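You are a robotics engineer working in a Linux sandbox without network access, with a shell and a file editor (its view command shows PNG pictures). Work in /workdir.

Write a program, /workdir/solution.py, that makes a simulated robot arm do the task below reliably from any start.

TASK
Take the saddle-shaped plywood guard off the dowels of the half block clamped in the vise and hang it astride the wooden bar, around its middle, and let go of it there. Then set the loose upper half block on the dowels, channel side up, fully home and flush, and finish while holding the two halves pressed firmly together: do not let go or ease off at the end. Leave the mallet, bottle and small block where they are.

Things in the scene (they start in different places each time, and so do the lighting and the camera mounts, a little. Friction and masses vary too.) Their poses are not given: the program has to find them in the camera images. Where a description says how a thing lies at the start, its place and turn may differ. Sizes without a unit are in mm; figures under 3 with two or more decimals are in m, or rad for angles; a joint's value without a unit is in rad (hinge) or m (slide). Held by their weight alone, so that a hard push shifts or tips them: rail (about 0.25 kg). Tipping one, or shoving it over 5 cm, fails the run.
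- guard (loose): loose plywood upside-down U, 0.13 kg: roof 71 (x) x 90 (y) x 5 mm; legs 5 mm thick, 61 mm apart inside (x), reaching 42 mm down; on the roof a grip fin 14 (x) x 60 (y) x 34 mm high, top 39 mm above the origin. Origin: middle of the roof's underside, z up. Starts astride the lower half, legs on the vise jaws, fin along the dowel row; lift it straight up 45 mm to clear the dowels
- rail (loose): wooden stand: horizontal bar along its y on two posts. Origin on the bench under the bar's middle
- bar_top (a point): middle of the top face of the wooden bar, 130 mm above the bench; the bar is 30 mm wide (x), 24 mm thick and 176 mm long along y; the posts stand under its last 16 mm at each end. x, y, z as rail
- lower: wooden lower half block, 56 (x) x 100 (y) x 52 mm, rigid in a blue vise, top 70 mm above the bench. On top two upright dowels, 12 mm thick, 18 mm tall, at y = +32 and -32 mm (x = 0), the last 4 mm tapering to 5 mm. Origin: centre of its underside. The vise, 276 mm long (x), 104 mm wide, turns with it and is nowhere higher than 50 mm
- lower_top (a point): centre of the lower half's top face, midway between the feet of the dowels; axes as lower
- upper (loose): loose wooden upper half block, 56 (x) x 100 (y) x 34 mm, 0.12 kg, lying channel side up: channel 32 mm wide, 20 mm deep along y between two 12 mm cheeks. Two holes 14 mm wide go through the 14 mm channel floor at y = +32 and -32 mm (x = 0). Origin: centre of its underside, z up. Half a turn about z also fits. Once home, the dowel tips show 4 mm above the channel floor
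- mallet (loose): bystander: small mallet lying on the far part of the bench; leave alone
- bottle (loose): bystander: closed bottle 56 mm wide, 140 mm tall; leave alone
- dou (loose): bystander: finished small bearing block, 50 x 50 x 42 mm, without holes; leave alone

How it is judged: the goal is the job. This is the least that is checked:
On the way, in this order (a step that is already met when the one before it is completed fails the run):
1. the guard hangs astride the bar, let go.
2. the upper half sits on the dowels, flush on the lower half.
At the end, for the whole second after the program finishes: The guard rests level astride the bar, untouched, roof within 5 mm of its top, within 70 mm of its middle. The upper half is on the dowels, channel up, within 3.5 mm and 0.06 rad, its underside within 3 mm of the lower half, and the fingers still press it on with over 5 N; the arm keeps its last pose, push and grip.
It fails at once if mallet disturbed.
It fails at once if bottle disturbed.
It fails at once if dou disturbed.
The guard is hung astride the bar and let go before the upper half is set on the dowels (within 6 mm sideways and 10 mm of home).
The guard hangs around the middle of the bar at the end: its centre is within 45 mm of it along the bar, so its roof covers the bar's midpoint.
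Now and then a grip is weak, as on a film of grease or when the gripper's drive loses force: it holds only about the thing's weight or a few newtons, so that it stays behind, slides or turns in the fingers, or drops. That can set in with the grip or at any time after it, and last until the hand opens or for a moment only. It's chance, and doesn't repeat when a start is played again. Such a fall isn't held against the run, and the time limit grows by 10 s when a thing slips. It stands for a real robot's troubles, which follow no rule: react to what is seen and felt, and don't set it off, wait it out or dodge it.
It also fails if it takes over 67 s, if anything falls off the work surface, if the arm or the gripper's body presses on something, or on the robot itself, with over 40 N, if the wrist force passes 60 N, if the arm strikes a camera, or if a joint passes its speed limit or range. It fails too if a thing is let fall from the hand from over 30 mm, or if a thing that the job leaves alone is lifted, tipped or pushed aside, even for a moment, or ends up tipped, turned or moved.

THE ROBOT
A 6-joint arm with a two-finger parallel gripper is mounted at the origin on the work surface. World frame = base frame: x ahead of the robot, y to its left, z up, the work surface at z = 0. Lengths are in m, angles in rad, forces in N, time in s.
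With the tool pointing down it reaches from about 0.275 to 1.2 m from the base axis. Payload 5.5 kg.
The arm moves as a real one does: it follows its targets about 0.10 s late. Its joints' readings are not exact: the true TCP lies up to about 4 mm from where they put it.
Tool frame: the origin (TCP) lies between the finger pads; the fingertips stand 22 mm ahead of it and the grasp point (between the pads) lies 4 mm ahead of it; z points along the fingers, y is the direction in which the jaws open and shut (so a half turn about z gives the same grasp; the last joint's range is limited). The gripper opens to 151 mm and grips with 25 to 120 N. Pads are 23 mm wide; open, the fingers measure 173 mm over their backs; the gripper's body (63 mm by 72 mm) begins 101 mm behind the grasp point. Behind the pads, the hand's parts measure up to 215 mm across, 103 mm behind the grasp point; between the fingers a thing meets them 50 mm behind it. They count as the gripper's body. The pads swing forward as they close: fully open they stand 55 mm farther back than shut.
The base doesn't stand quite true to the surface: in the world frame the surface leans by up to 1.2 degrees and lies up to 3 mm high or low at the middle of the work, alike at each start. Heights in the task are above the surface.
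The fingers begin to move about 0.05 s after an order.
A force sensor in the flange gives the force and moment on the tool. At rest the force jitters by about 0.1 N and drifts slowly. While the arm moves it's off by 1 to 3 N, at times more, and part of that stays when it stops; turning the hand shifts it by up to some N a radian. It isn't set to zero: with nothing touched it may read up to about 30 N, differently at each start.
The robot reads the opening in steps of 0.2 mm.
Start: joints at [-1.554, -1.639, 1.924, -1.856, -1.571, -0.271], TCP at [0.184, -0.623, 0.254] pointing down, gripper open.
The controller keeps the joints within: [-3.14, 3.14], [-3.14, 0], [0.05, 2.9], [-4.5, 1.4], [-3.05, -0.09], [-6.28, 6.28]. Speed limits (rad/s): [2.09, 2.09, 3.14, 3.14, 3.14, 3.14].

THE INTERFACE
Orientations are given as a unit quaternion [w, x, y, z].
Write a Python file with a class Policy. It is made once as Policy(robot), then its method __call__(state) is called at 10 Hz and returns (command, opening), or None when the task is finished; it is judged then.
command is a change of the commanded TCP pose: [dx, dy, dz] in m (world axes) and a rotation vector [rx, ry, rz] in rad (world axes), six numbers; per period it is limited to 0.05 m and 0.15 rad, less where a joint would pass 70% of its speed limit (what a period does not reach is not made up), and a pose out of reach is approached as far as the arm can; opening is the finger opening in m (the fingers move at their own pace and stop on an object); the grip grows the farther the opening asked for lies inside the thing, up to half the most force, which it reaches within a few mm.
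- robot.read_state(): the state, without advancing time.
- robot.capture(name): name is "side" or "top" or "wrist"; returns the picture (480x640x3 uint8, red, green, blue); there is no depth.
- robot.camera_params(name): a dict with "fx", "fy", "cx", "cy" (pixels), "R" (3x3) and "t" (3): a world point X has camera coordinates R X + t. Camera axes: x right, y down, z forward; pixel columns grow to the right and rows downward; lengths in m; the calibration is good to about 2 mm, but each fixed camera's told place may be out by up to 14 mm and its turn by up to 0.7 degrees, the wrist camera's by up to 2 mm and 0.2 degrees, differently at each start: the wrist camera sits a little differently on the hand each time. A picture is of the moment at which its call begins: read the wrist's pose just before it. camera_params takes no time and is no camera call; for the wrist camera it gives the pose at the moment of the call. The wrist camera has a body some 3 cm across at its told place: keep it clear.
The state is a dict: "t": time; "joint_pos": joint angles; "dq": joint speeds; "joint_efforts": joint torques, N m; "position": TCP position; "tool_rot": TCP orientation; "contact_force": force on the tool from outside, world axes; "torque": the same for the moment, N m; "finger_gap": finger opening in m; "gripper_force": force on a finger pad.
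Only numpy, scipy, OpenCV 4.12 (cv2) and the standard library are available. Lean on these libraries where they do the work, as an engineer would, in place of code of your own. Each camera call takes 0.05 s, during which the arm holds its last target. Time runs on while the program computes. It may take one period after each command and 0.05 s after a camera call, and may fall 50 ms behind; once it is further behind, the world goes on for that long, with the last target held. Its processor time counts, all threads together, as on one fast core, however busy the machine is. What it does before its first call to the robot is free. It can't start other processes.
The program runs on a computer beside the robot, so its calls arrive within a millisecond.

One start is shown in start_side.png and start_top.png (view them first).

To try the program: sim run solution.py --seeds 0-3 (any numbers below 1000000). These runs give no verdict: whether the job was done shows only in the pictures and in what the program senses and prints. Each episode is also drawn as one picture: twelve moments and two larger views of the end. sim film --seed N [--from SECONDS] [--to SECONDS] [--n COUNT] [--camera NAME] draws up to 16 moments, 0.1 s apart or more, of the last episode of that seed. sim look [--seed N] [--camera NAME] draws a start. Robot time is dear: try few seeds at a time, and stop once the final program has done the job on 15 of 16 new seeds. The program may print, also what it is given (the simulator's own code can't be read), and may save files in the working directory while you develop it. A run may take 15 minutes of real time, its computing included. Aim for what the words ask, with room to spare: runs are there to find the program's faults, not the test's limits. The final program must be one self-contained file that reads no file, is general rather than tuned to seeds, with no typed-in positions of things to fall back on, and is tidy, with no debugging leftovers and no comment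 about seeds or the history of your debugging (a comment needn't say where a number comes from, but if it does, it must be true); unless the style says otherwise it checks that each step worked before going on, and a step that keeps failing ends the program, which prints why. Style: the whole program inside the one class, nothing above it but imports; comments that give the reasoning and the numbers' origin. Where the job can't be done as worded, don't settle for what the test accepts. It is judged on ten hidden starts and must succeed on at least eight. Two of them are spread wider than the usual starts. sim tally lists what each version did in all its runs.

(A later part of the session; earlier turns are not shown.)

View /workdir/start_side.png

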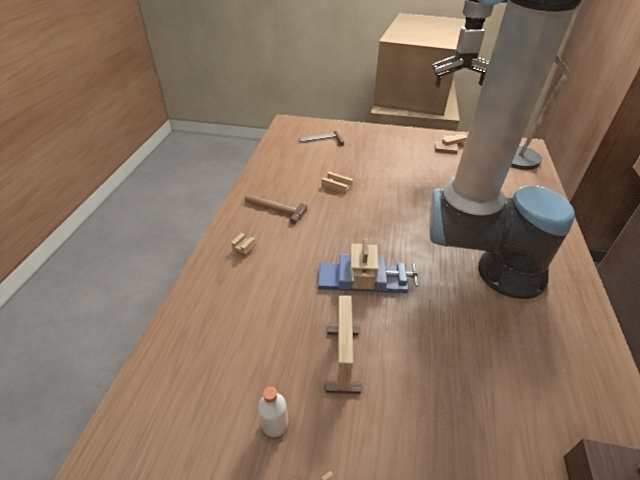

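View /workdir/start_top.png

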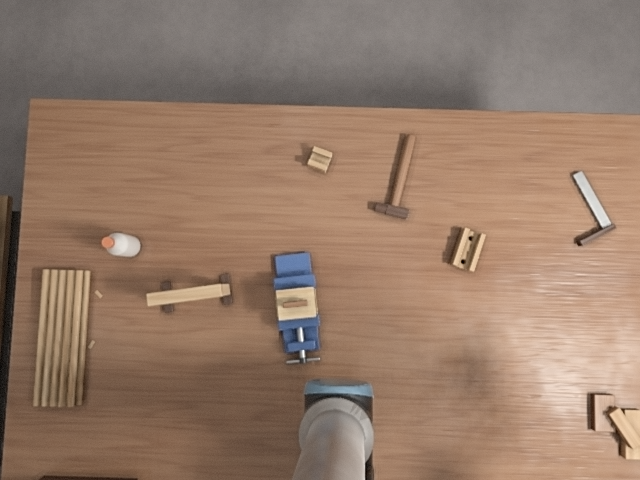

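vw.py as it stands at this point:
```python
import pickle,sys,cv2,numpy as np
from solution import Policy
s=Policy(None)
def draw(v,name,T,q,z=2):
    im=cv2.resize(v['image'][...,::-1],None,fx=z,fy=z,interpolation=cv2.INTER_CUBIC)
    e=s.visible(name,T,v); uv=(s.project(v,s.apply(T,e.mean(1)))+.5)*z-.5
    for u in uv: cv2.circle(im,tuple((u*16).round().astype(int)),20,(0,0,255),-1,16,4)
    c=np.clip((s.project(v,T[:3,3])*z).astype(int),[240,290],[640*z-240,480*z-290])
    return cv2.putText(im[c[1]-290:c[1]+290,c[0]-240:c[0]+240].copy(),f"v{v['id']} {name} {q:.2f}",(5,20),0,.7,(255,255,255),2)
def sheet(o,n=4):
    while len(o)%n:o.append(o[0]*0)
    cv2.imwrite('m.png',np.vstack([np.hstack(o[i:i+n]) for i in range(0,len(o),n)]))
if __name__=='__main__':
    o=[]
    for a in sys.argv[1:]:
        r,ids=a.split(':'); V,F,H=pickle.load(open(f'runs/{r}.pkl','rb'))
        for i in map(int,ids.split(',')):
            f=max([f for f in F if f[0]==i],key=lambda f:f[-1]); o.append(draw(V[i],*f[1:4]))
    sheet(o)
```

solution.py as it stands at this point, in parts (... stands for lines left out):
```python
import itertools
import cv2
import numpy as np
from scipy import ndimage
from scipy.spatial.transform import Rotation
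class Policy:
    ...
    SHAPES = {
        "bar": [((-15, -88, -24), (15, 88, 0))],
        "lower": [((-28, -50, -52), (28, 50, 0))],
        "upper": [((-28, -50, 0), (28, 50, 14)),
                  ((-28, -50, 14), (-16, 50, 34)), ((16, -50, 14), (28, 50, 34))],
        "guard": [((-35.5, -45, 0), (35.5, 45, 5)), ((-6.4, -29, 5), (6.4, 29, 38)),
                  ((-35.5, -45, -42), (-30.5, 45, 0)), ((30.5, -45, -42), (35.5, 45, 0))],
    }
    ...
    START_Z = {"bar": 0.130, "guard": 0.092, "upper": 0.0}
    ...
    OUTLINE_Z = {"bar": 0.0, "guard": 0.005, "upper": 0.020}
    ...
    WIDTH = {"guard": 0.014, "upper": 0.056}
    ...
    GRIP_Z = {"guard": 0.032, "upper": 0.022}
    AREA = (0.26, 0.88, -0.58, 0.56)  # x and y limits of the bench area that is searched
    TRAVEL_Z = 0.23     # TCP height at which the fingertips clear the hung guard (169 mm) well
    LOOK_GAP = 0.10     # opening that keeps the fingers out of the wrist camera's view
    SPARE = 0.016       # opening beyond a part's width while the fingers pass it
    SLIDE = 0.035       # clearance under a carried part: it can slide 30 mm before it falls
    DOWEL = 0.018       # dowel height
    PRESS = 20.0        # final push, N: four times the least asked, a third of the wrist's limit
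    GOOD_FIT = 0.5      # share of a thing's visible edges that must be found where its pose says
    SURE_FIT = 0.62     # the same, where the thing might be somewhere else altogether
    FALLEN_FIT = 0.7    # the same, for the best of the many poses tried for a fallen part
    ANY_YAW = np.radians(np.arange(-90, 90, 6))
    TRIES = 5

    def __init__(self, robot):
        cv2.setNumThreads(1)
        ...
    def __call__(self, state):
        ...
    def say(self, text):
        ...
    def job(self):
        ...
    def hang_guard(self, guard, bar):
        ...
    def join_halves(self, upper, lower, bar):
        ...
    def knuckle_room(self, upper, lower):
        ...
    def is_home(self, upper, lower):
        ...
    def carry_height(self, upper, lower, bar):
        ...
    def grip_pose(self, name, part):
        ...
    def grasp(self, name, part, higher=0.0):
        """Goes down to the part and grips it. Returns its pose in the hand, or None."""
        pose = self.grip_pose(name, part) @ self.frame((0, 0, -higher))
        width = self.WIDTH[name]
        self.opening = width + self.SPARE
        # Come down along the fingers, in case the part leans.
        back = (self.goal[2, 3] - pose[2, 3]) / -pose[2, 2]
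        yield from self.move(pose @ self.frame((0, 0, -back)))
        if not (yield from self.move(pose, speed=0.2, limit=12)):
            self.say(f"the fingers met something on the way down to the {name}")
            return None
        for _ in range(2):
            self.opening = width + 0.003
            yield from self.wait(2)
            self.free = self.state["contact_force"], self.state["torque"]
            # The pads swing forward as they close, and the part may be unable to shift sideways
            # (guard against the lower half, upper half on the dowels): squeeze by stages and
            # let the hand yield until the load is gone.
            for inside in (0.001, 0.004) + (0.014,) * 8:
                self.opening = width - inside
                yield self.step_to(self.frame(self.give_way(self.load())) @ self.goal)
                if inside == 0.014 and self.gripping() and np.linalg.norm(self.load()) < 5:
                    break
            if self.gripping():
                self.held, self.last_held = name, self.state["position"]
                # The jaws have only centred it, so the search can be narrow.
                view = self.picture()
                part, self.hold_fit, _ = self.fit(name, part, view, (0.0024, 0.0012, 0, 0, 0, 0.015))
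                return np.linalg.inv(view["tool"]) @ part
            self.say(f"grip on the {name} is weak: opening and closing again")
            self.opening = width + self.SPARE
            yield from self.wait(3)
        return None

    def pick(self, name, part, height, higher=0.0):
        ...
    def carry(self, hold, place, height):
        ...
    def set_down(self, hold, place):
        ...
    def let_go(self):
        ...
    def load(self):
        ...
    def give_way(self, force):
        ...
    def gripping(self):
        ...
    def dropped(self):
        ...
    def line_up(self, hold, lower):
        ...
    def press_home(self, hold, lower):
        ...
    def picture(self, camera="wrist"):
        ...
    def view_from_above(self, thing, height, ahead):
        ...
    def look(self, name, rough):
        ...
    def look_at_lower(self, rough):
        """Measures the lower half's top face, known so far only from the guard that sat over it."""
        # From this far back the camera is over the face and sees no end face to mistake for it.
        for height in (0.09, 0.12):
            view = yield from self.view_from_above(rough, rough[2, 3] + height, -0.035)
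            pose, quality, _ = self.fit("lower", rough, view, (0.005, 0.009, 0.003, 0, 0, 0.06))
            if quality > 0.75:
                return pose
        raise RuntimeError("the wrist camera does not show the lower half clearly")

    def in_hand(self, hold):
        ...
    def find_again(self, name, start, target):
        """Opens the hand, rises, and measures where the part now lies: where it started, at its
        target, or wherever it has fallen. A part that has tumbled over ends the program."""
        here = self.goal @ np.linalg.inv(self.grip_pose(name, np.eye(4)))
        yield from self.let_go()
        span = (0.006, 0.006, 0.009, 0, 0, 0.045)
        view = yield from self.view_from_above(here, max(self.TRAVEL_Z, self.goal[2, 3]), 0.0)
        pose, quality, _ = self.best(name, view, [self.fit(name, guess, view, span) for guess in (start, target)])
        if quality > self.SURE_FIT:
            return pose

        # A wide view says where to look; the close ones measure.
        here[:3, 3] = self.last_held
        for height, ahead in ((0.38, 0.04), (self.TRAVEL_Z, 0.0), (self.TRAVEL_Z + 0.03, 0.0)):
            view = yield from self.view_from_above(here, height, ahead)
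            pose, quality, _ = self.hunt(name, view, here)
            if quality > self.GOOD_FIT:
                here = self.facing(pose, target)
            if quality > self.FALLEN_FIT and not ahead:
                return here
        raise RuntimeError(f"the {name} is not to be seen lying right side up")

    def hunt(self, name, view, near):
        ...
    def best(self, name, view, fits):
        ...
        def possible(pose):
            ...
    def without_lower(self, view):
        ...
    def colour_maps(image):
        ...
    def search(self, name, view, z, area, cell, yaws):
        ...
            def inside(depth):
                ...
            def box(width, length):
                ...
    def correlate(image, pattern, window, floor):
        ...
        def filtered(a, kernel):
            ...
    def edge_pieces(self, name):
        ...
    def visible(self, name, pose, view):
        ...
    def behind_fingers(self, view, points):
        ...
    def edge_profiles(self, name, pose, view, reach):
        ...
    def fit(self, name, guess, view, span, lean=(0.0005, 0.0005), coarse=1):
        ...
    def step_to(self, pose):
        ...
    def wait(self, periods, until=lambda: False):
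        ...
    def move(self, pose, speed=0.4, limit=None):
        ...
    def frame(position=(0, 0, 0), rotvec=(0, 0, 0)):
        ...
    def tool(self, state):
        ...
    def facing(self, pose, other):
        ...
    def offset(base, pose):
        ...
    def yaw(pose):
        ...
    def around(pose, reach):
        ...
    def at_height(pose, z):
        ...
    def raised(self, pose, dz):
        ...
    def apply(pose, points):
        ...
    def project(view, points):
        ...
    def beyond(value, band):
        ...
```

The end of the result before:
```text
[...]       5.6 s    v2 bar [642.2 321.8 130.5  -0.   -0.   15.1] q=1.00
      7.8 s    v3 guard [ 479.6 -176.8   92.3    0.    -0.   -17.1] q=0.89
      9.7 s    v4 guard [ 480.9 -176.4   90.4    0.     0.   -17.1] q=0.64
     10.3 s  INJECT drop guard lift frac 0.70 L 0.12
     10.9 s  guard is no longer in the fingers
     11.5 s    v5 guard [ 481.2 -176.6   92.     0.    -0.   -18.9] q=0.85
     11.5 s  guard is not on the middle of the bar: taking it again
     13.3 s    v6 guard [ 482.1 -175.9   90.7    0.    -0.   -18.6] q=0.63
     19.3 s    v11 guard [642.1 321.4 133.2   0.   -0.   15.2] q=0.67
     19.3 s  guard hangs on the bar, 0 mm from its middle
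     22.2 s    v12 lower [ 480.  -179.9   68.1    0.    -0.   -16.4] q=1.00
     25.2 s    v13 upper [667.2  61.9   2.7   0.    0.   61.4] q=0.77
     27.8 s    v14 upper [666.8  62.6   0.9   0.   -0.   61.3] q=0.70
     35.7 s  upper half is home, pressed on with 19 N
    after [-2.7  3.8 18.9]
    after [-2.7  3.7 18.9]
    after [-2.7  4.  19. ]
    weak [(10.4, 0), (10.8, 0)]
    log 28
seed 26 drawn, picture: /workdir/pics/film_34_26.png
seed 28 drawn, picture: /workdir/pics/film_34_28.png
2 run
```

```bash
cd /workdir; python3 - <<'E'
s=open('solution.py').read()
def rep(a,b):
    global s
    assert s.count(a)==1,a
    s=s.replace(a,b)
a=s.index("        span = (0.006, 0.006, 0.009, 0, 0, 0.045)\n"); b=s.index("    def hunt(")
s=s[:a]+'''        # The first view is from right here. If the part is at neither place, a wide view says
        # where to look, and close ones measure.
        views = ((max(self.TRAVEL_Z, self.goal[2, 3]), 0), (0.38, 0.04), (self.TRAVEL_Z, 0), (self.TRAVEL_Z + 0.03, 0))
        for count, (height, ahead) in enumerate(views):
            view = yield from self.view_from_above(here, height, ahead)
            if count != 1:
                fits = [self.fit(name, place, view, (0.006, 0.006, 0.009, 0, 0, 0.045)) for place in (start, target)]
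                pose, quality, _ = self.best(name, view, fits)
                if quality > self.SURE_FIT:
                    return pose
            if count == 0:
                here[:3, 3] = self.last_held
                continue
            pose, quality, _ = self.hunt(name, view, here)
            if quality > self.GOOD_FIT:
                here = self.facing(pose, target)
            if quality > self.FALLEN_FIT and count > 1:
                return here
        raise RuntimeError(f"the {name} is not to be seen lying right side up")

'''+s[b:]
rep("SURE_FIT = 0.62 ","SURE_FIT = 0.6  ")
rep("if quality > 0.75:","if quality > 0.7:")
rep('''self.held, self.last_held = name, self.state["position"]''','self.held = name')
rep("        width = self.WIDTH[name]\n","        width = self.WIDTH[name]\n        self.last_held = pose[:3, 3]\n")
open('solution.py','w').write(s)
E
sim run solution.py --seeds 1000-1007
```

```text
seed 1000: ran (31.93 s, 0.83 s of it while the program computed)
  peaks (forces smoothed over 0.04 s; joint_speed as a share of its limit): {'wrist_N': 17.08, 'joint_speed': 0.37}
  printed:
     14.8 s  guard hangs on the bar, 1 mm from its middle
     30.6 s  upper half is home, pressed on with 19 N
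seed 1001: ran (32.92 s, 0.82 s of it while the program computed)
  peaks (forces smoothed over 0.04 s; joint_speed as a share of its limit): {'wrist_N': 19.18, 'joint_speed': 0.4}
  printed:
     14.3 s  guard hangs on the bar, 0 mm from its middle
     31.6 s  upper half is home, pressed on with 19 N
seed 1002: ran (29.68 s, 0.88 s of it while the program computed)
  peaks (forces smoothed over 0.04 s; joint_speed as a share of its limit): {'wrist_N': 17.14, 'joint_speed': 0.36}
  printed:
     12.6 s  guard hangs on the bar, 0 mm from its middle
     28.4 s  upper half is home, pressed on with 18 N
seed 1003: ran (26.91 s, 0.81 s of it while the program computed)
  peaks (forces smoothed over 0.04 s; joint_speed as a share of its limit): {'wrist_N': 17.83, 'joint_speed': 0.41}
  printed:
     11.9 s  guard hangs on the bar, 0 mm from its middle
     25.6 s  upper half is home, pressed on with 19 N
seed 1004: ran (30.81 s, 0.81 s of it while the program computed)
  peaks (forces smoothed over 0.04 s; joint_speed as a share of its limit): {'wrist_N': 18.27, 'joint_speed': 0.37}
  printed:
     12.8 s  guard hangs on the bar, 0 mm from its middle
     29.5 s  upper half is home, pressed on with 18 N
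seed 1005: ran (30.78 s, 0.78 s of it while the program computed)
  peaks (forces smoothed over 0.04 s; joint_speed as a share of its limit): {'wrist_N': 17.78, 'joint_speed': 0.36}
  printed:
     12.7 s  guard hangs on the bar, 1 mm from its middle
     29.5 s  upper half is home, pressed on with 18 N
seed 1006: ran (29.22 s, 0.72 s of it while the program computed)
  peaks (forces smoothed over 0.04 s; joint_speed as a share of its limit): {'wrist_N': 18.83, 'joint_speed': 0.31}
  printed:
     12.7 s  guard hangs on the bar, 0 mm from its middle
     27.9 s  upper half is home, pressed on with 19 N
seed 1007: ran (34.08 s, 0.97 s of it while the program computed)
  peaks (forces smoothed over 0.04 s; joint_speed as a share of its limit): {'wrist_N': 18.31, 'joint_speed': 0.47}
  printed:
     14.3 s  guard hangs on the bar, 0 mm from its middle
     21.6 s  upper is no longer in the fingers
     32.8 s  upper half is home, pressed on with 19 N
seed 1000 drawn, picture: /workdir/pics/film_42_1000.png
seed 1001 drawn, picture: /workdir/pics/film_42_1001.png
seed 1002 drawn, picture: /workdir/pics/film_42_1002.png
seed 1003 drawn, picture: /workdir/pics/film_42_1003.png
seed 1004 drawn, picture: /workdir/pics/film_42_1004.png
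seed 1005 drawn, picture: /workdir/pics/film_42_1005.png
seed 1006 drawn, picture: /workdir/pics/film_42_1006.png
seed 1007 drawn, picture: /workdir/pics/film_42_1007.png
8 run
```

```bash
cd /workdir; sim run solution.py --seeds 1008-1015; python3 -c "
import cv2,numpy as np,glob
for k,r in (('a',range(1000,1008)),('b',range(1008,1016))):
    o=[cv2.resize(cv2.imread(glob.glob(f'pics/film_*_{i}.png')[0])[675:],None,fx=.8,fy=.8,interpolation=cv2.INTER_AREA) for i in r]
    cv2.imwrite(k+'.png',np.vstack([np.hstack(o[i:i+2]) for i in range(0,8,2)]))"
```

View /workdir/a.png

View /workdir/b.png

```text
seed 1008: ran (31.16 s, 0.96 s of it while the program computed)
  peaks (forces smoothed over 0.04 s; joint_speed as a share of its limit): {'wrist_N': 18.28, 'joint_speed': 0.48}
  printed:
      8.7 s  guard is no longer in the fingers
      9.7 s  guard is not on the middle of the bar: taking it again
     16.4 s  guard hangs on the bar, 0 mm from its middle
     29.9 s  upper half is home, pressed on with 19 N
seed 1009: ran (30.82 s, 0.82 s of it while the program computed)
  peaks (forces smoothed over 0.04 s; joint_speed as a share of its limit): {'wrist_N': 17.55, 'joint_speed': 0.38}
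  printed:
     13.1 s  guard hangs on the bar, 0 mm from its middle
     29.5 s  upper half is home, pressed on with 18 N
seed 1010: ran (30.84 s, 0.84 s of it while the program computed)
  peaks (forces smoothed over 0.04 s; joint_speed as a share of its limit): {'wrist_N': 19.12, 'joint_speed': 0.39}
  printed:
     13.2 s  guard hangs on the bar, 1 mm from its middle
     29.5 s  upper half is home, pressed on with 18 N
seed 1011: ran (30.11 s, 1.01 s of it while the program computed)
  peaks (forces smoothed over 0.04 s; joint_speed as a share of its limit): {'wrist_N': 21.51, 'joint_speed': 0.43}
  printed:
     14.0 s  guard hangs on the bar, 0 mm from its middle
     28.8 s  upper half is home, pressed on with 19 N
seed 1012: ran (27.97 s, 0.77 s of it while the program computed)
  peaks (forces smoothed over 0.04 s; joint_speed as a share of its limit): {'wrist_N': 17.5, 'joint_speed': 0.37}
  printed:
     11.9 s  guard hangs on the bar, 0 mm from its middle
     26.7 s  upper half is home, pressed on with 18 N
seed 1013: ran (31.32 s, 0.92 s of it while the program computed)
  peaks (forces smoothed over 0.04 s; joint_speed as a share of its limit): {'wrist_N': 18.33, 'joint_speed': 0.37}
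  printed:
     12.4 s  guard hangs on the bar, 0 mm from its middle
     30.0 s  upper half is home, pressed on with 18 N
seed 1014: ran (34.15 s, 0.95 s of it while the program computed)
  peaks (forces smoothed over 0.04 s; joint_speed as a share of its limit): {'wrist_N': 18.51, 'joint_speed': 0.31}
  printed:
     13.1 s  guard hangs on the bar, 0 mm from its middle
     21.1 s  upper is no longer in the fingers
     32.9 s  upper half is home, pressed on with 19 N
seed 1015: ran (29.72 s, 0.92 s of it while the program computed)
  peaks (forces smoothed over 0.04 s; joint_speed as a share of its limit): {'wrist_N': 18.19, 'joint_speed': 0.4}
  printed:
     12.5 s  guard hangs on the bar, 0 mm from its middle
     28.4 s  upper half is home, pressed on with 19 N
seed 1008 drawn, picture: /workdir/pics/film_50_1008.png
seed 1009 drawn, picture: /workdir/pics/film_50_1009.png
seed 1010 drawn, picture: /workdir/pics/film_50_1010.png
seed 1011 drawn, picture: /workdir/pics/film_50_1011.png
seed 1012 drawn, picture: /workdir/pics/film_50_1012.png
seed 1013 drawn, picture: /workdir/pics/film_50_1013.png
seed 1014 drawn, picture: /workdir/pics/film_50_1014.png
seed 1015 drawn, picture: /workdir/pics/film_50_1015.png
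8 run
```

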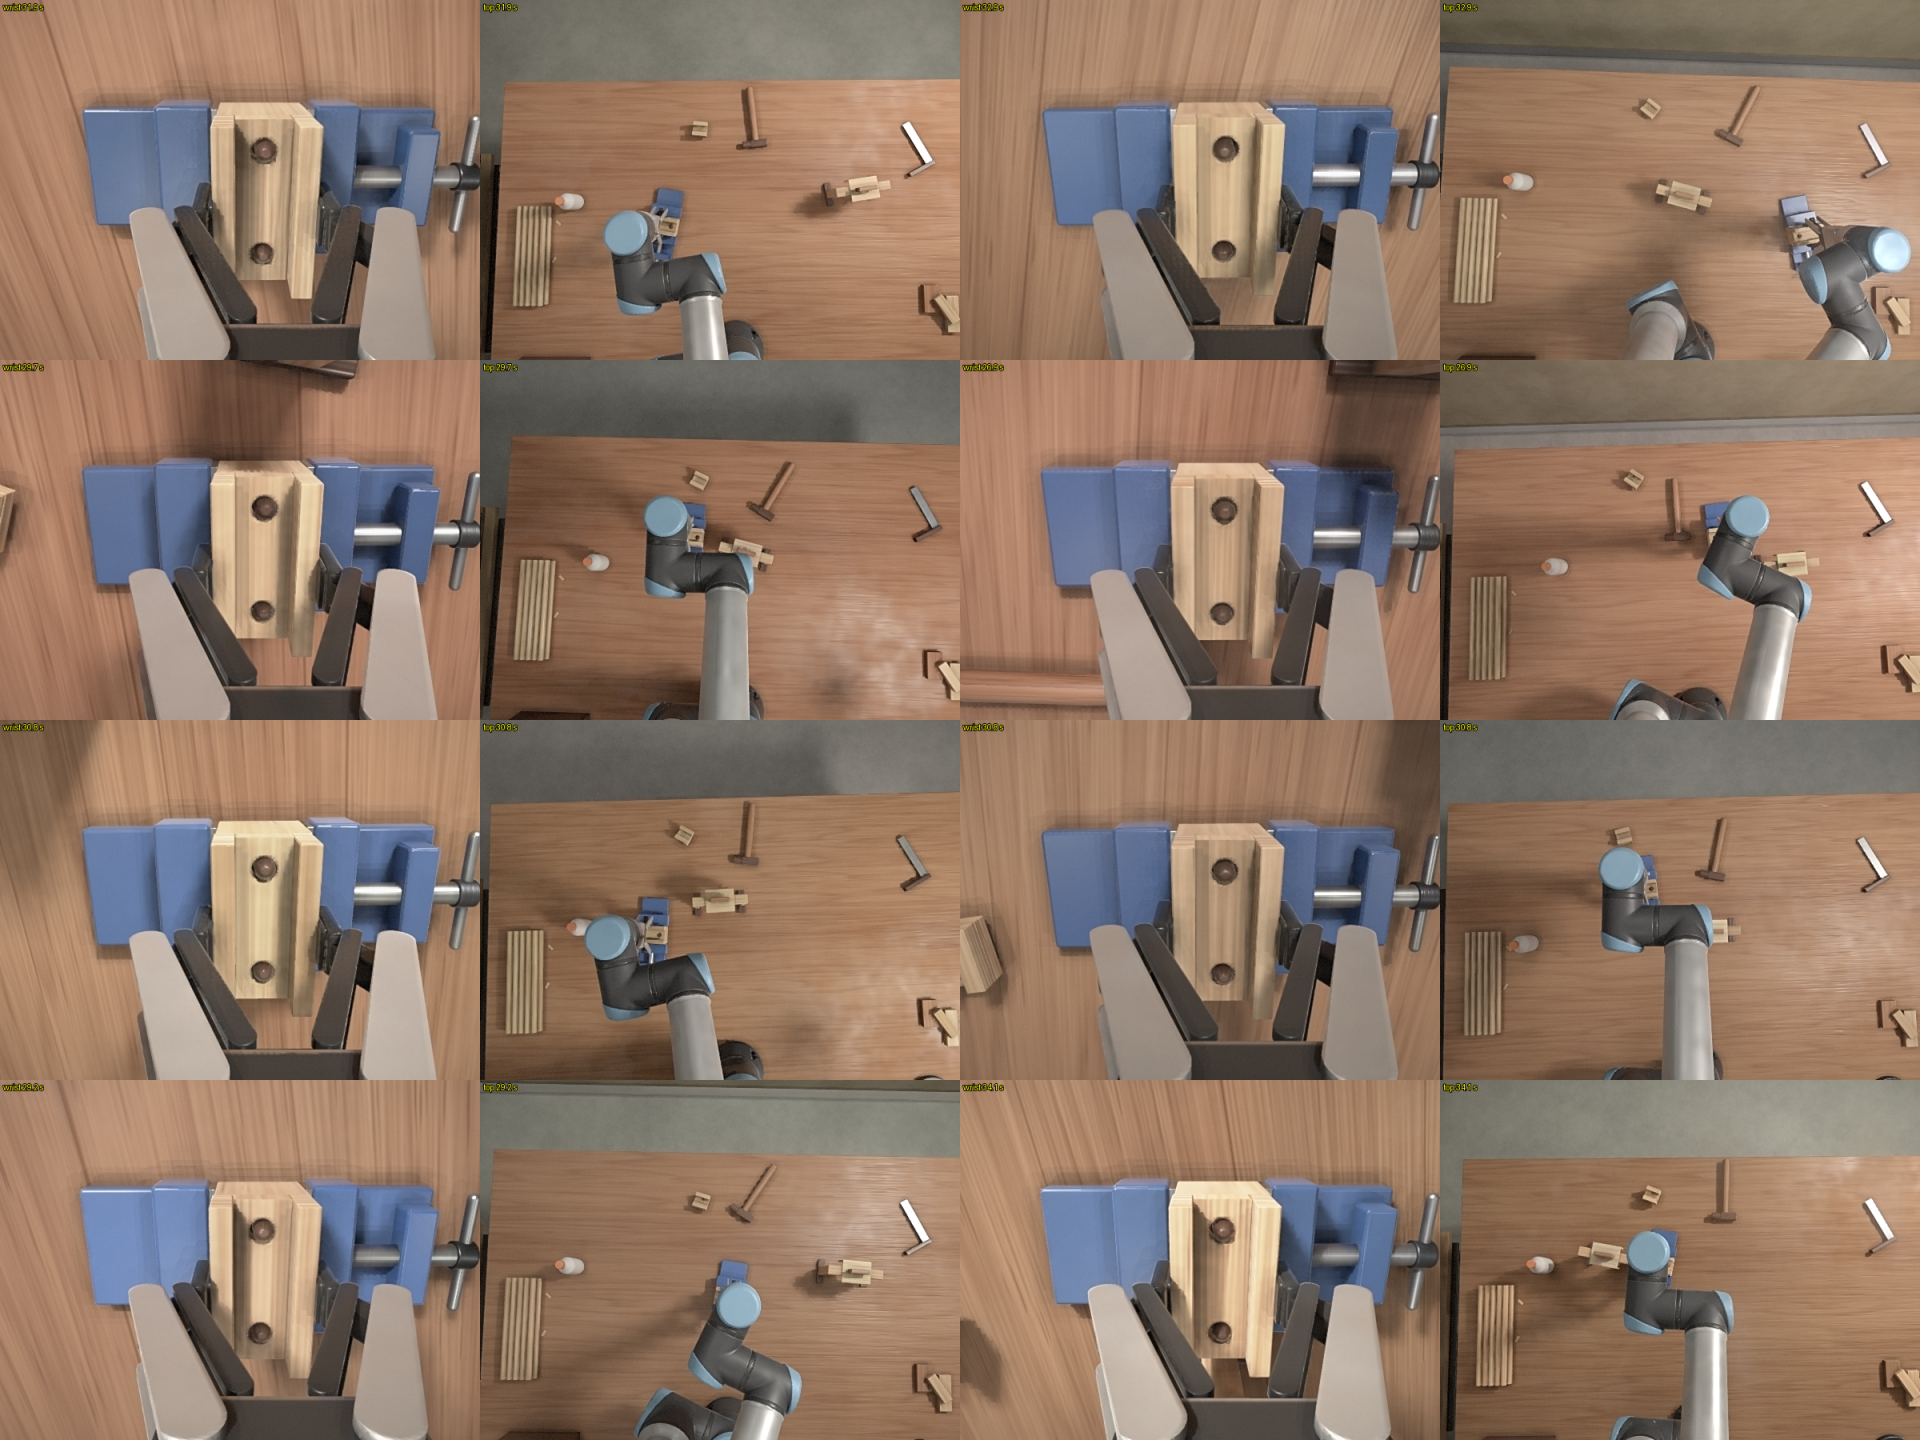

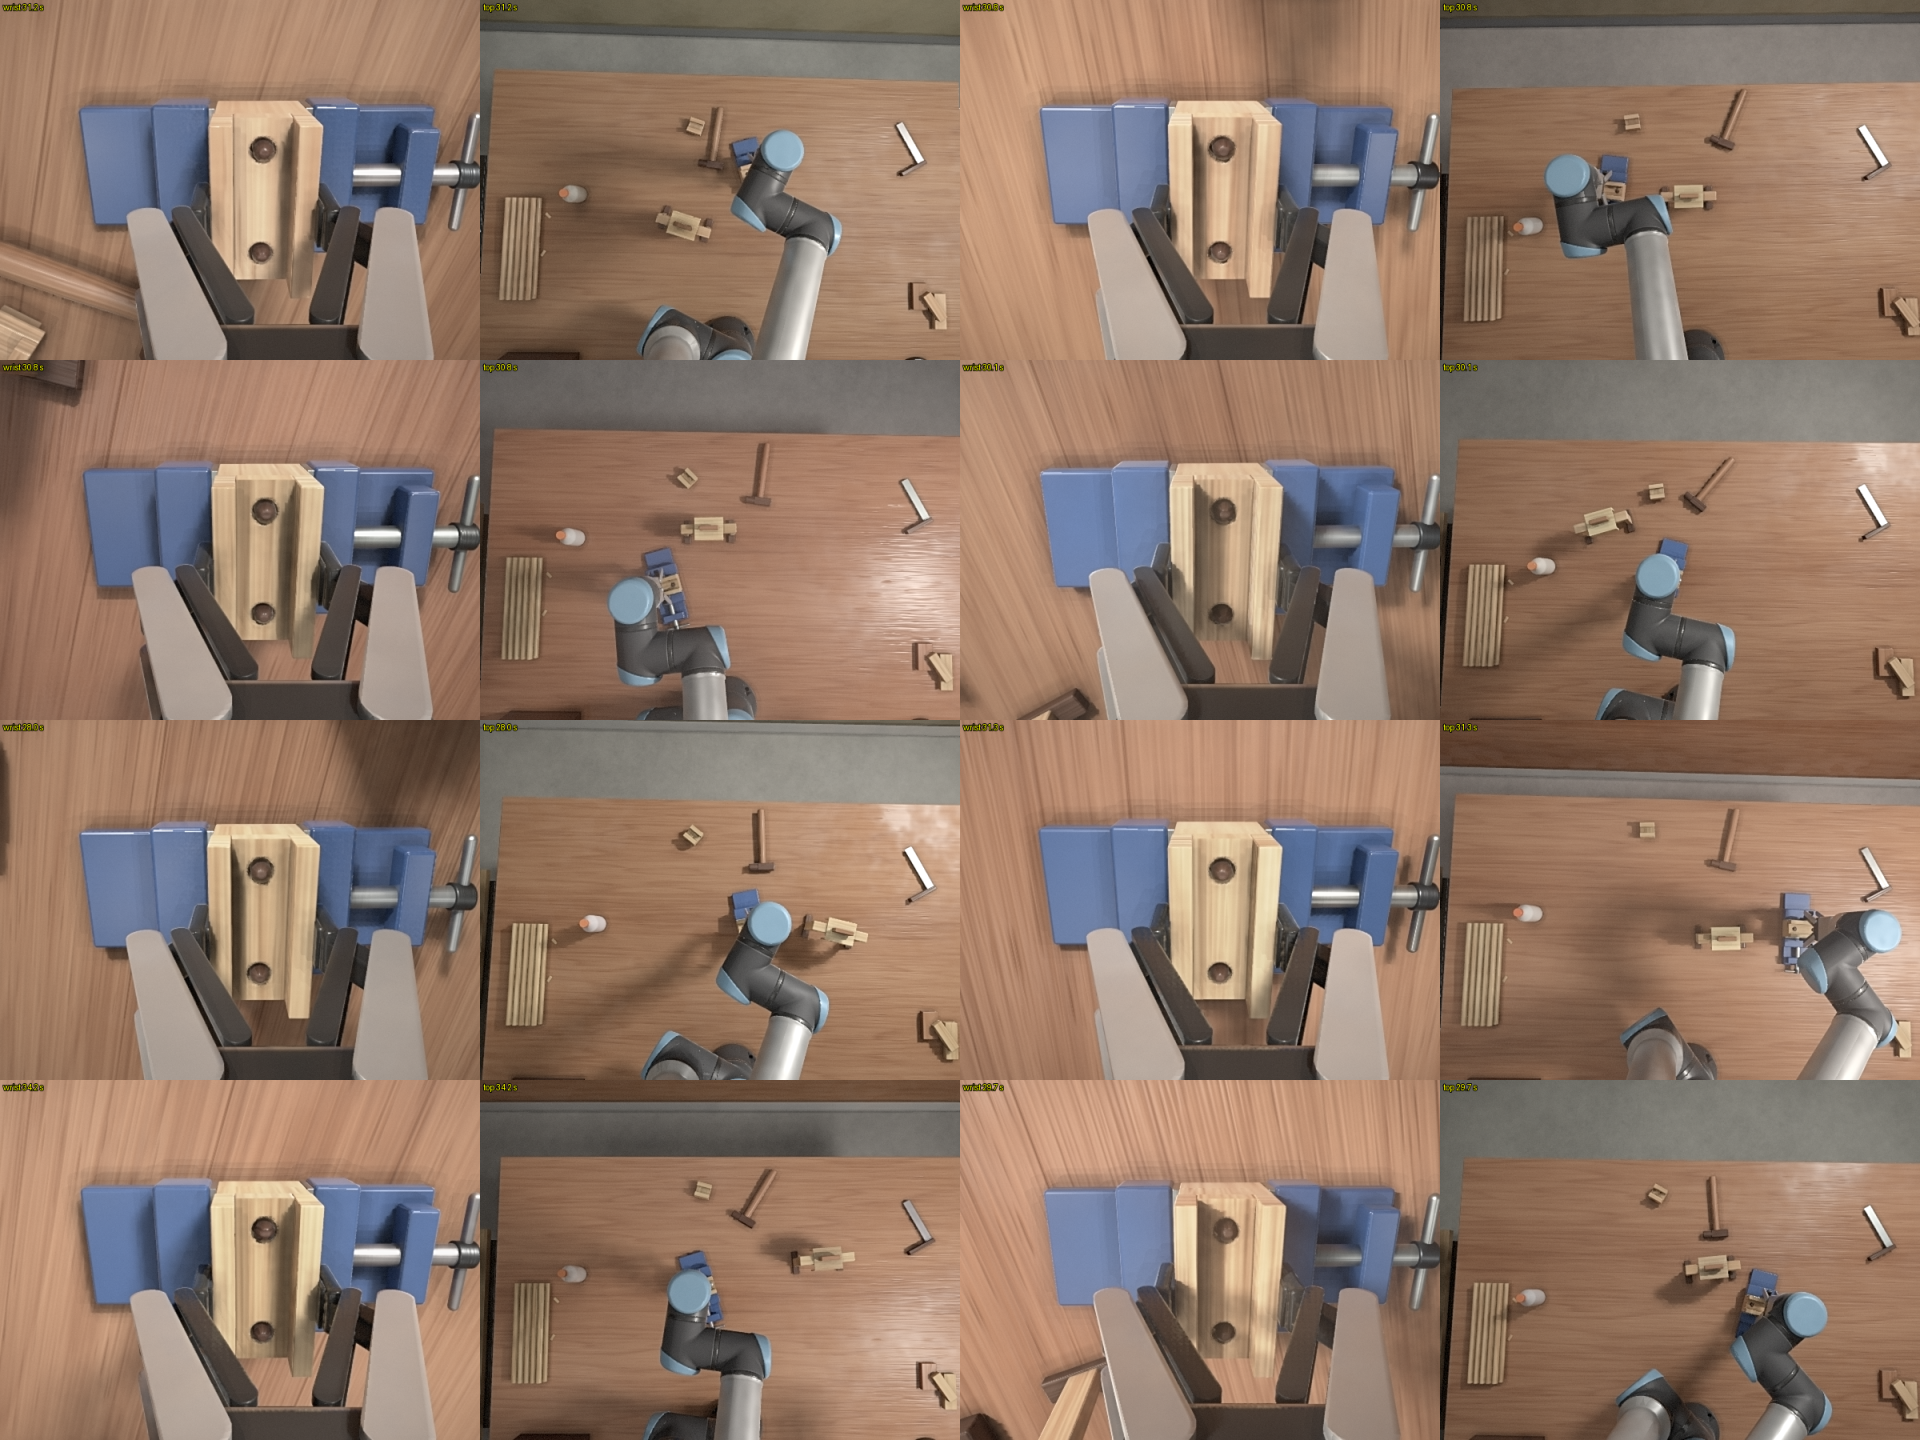

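```bash
cd /workdir; cat > t8.py <<'E'
from vw import *
for r,name,ids in ((29,'guard',(5,6,7)),(27,'upper',(16,17,18))):
    V,F,H=pickle.load(open(f'runs/{r}.pkl','rb')); it=iter(ids)
    first=lambda n:[f for f in F if f[1]==n][0][2]
    def fake(*a):
        return V[next(it)]
        yield
    s.view_from_above=fake; s.goal=V[ids[0]]['tool']; s.last_held=V[ids[1]]['tool'][:3,3]
    s.lower=first('guard')@s.frame((0,0,-.022)) if name=='guard' else [f for f in F if f[1]=='lower'][0][2]
    try: next(s.find_again(name,first(name),first('bar') if name=='guard' else s.lower))
    except StopIteration as e: print(name,(e.value[:3,3]*1000).round(1))
E
python3 t8.py; sim tally; grep -n -i "seed\|debug\|trace\|open(" solution.py; wc -l solution.py
```

```text
guard [ 615.6 -223.1  102.4]
upper [405.1 197.2   1.1]
version 1, probe.py: 1 runs, on seeds 0; peak wrist force 0 N, highest fall 0 mm, largest shift of a thing to be left alone 0 mm
version 2, collect.py: 2 runs, on seeds 1-2; peak wrist force 18 N, highest fall 0 mm, largest shift of a thing to be left alone 0 mm
version 3, dev.py: 2 runs, on seeds 1-2; peak wrist force 43 N, highest fall 2 mm, largest shift of a thing to be left alone 0 mm
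version 4, dev.py: 6 runs, on seeds 3-8; peak wrist force 18 N, highest fall 0 mm, largest shift of a thing to be left alone 0 mm
version 5, dev.py: 3 runs, on seeds 14-15,41; peak wrist force 30 N, highest fall 58 mm, largest shift of a thing to be left alone 0 mm
version 6, dev.py: 4 runs, on seeds 7,14-15,20; peak wrist force 39 N, highest fall 0 mm, largest shift of a thing to be left alone 0 mm
version 7, dev.py: 4 runs, on seeds 11,15,29,79; peak wrist force 19 N, highest fall 0 mm, largest shift of a thing to be left alone 0 mm
version 8, dev.py: 4 runs, on seeds 21-24; peak wrist force 60 N, highest fall 65 mm, largest shift of a thing to be left alone 1 mm
version 9, dev.py: 3 runs, on seeds 25-27; peak wrist force 11 N, highest fall 39 mm, largest shift of a thing to be left alone 0 mm
version 10, dev.py: 3 runs, on seeds 25-27; peak wrist force 22 N, highest fall 78 mm, largest shift of a thing to be left alone 0 mm
version 11, dev.py: 2 runs, on seeds 26,28; peak wrist force 18 N, highest fall 42 mm, largest shift of a thing to be left alone 0 mm
version 12, solution.py as it stands: 16 runs, on seeds 1000-1015; peak wrist force 22 N, highest fall 0 mm, largest shift of a thing to be left alone 0 mm
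752 solution.py
```

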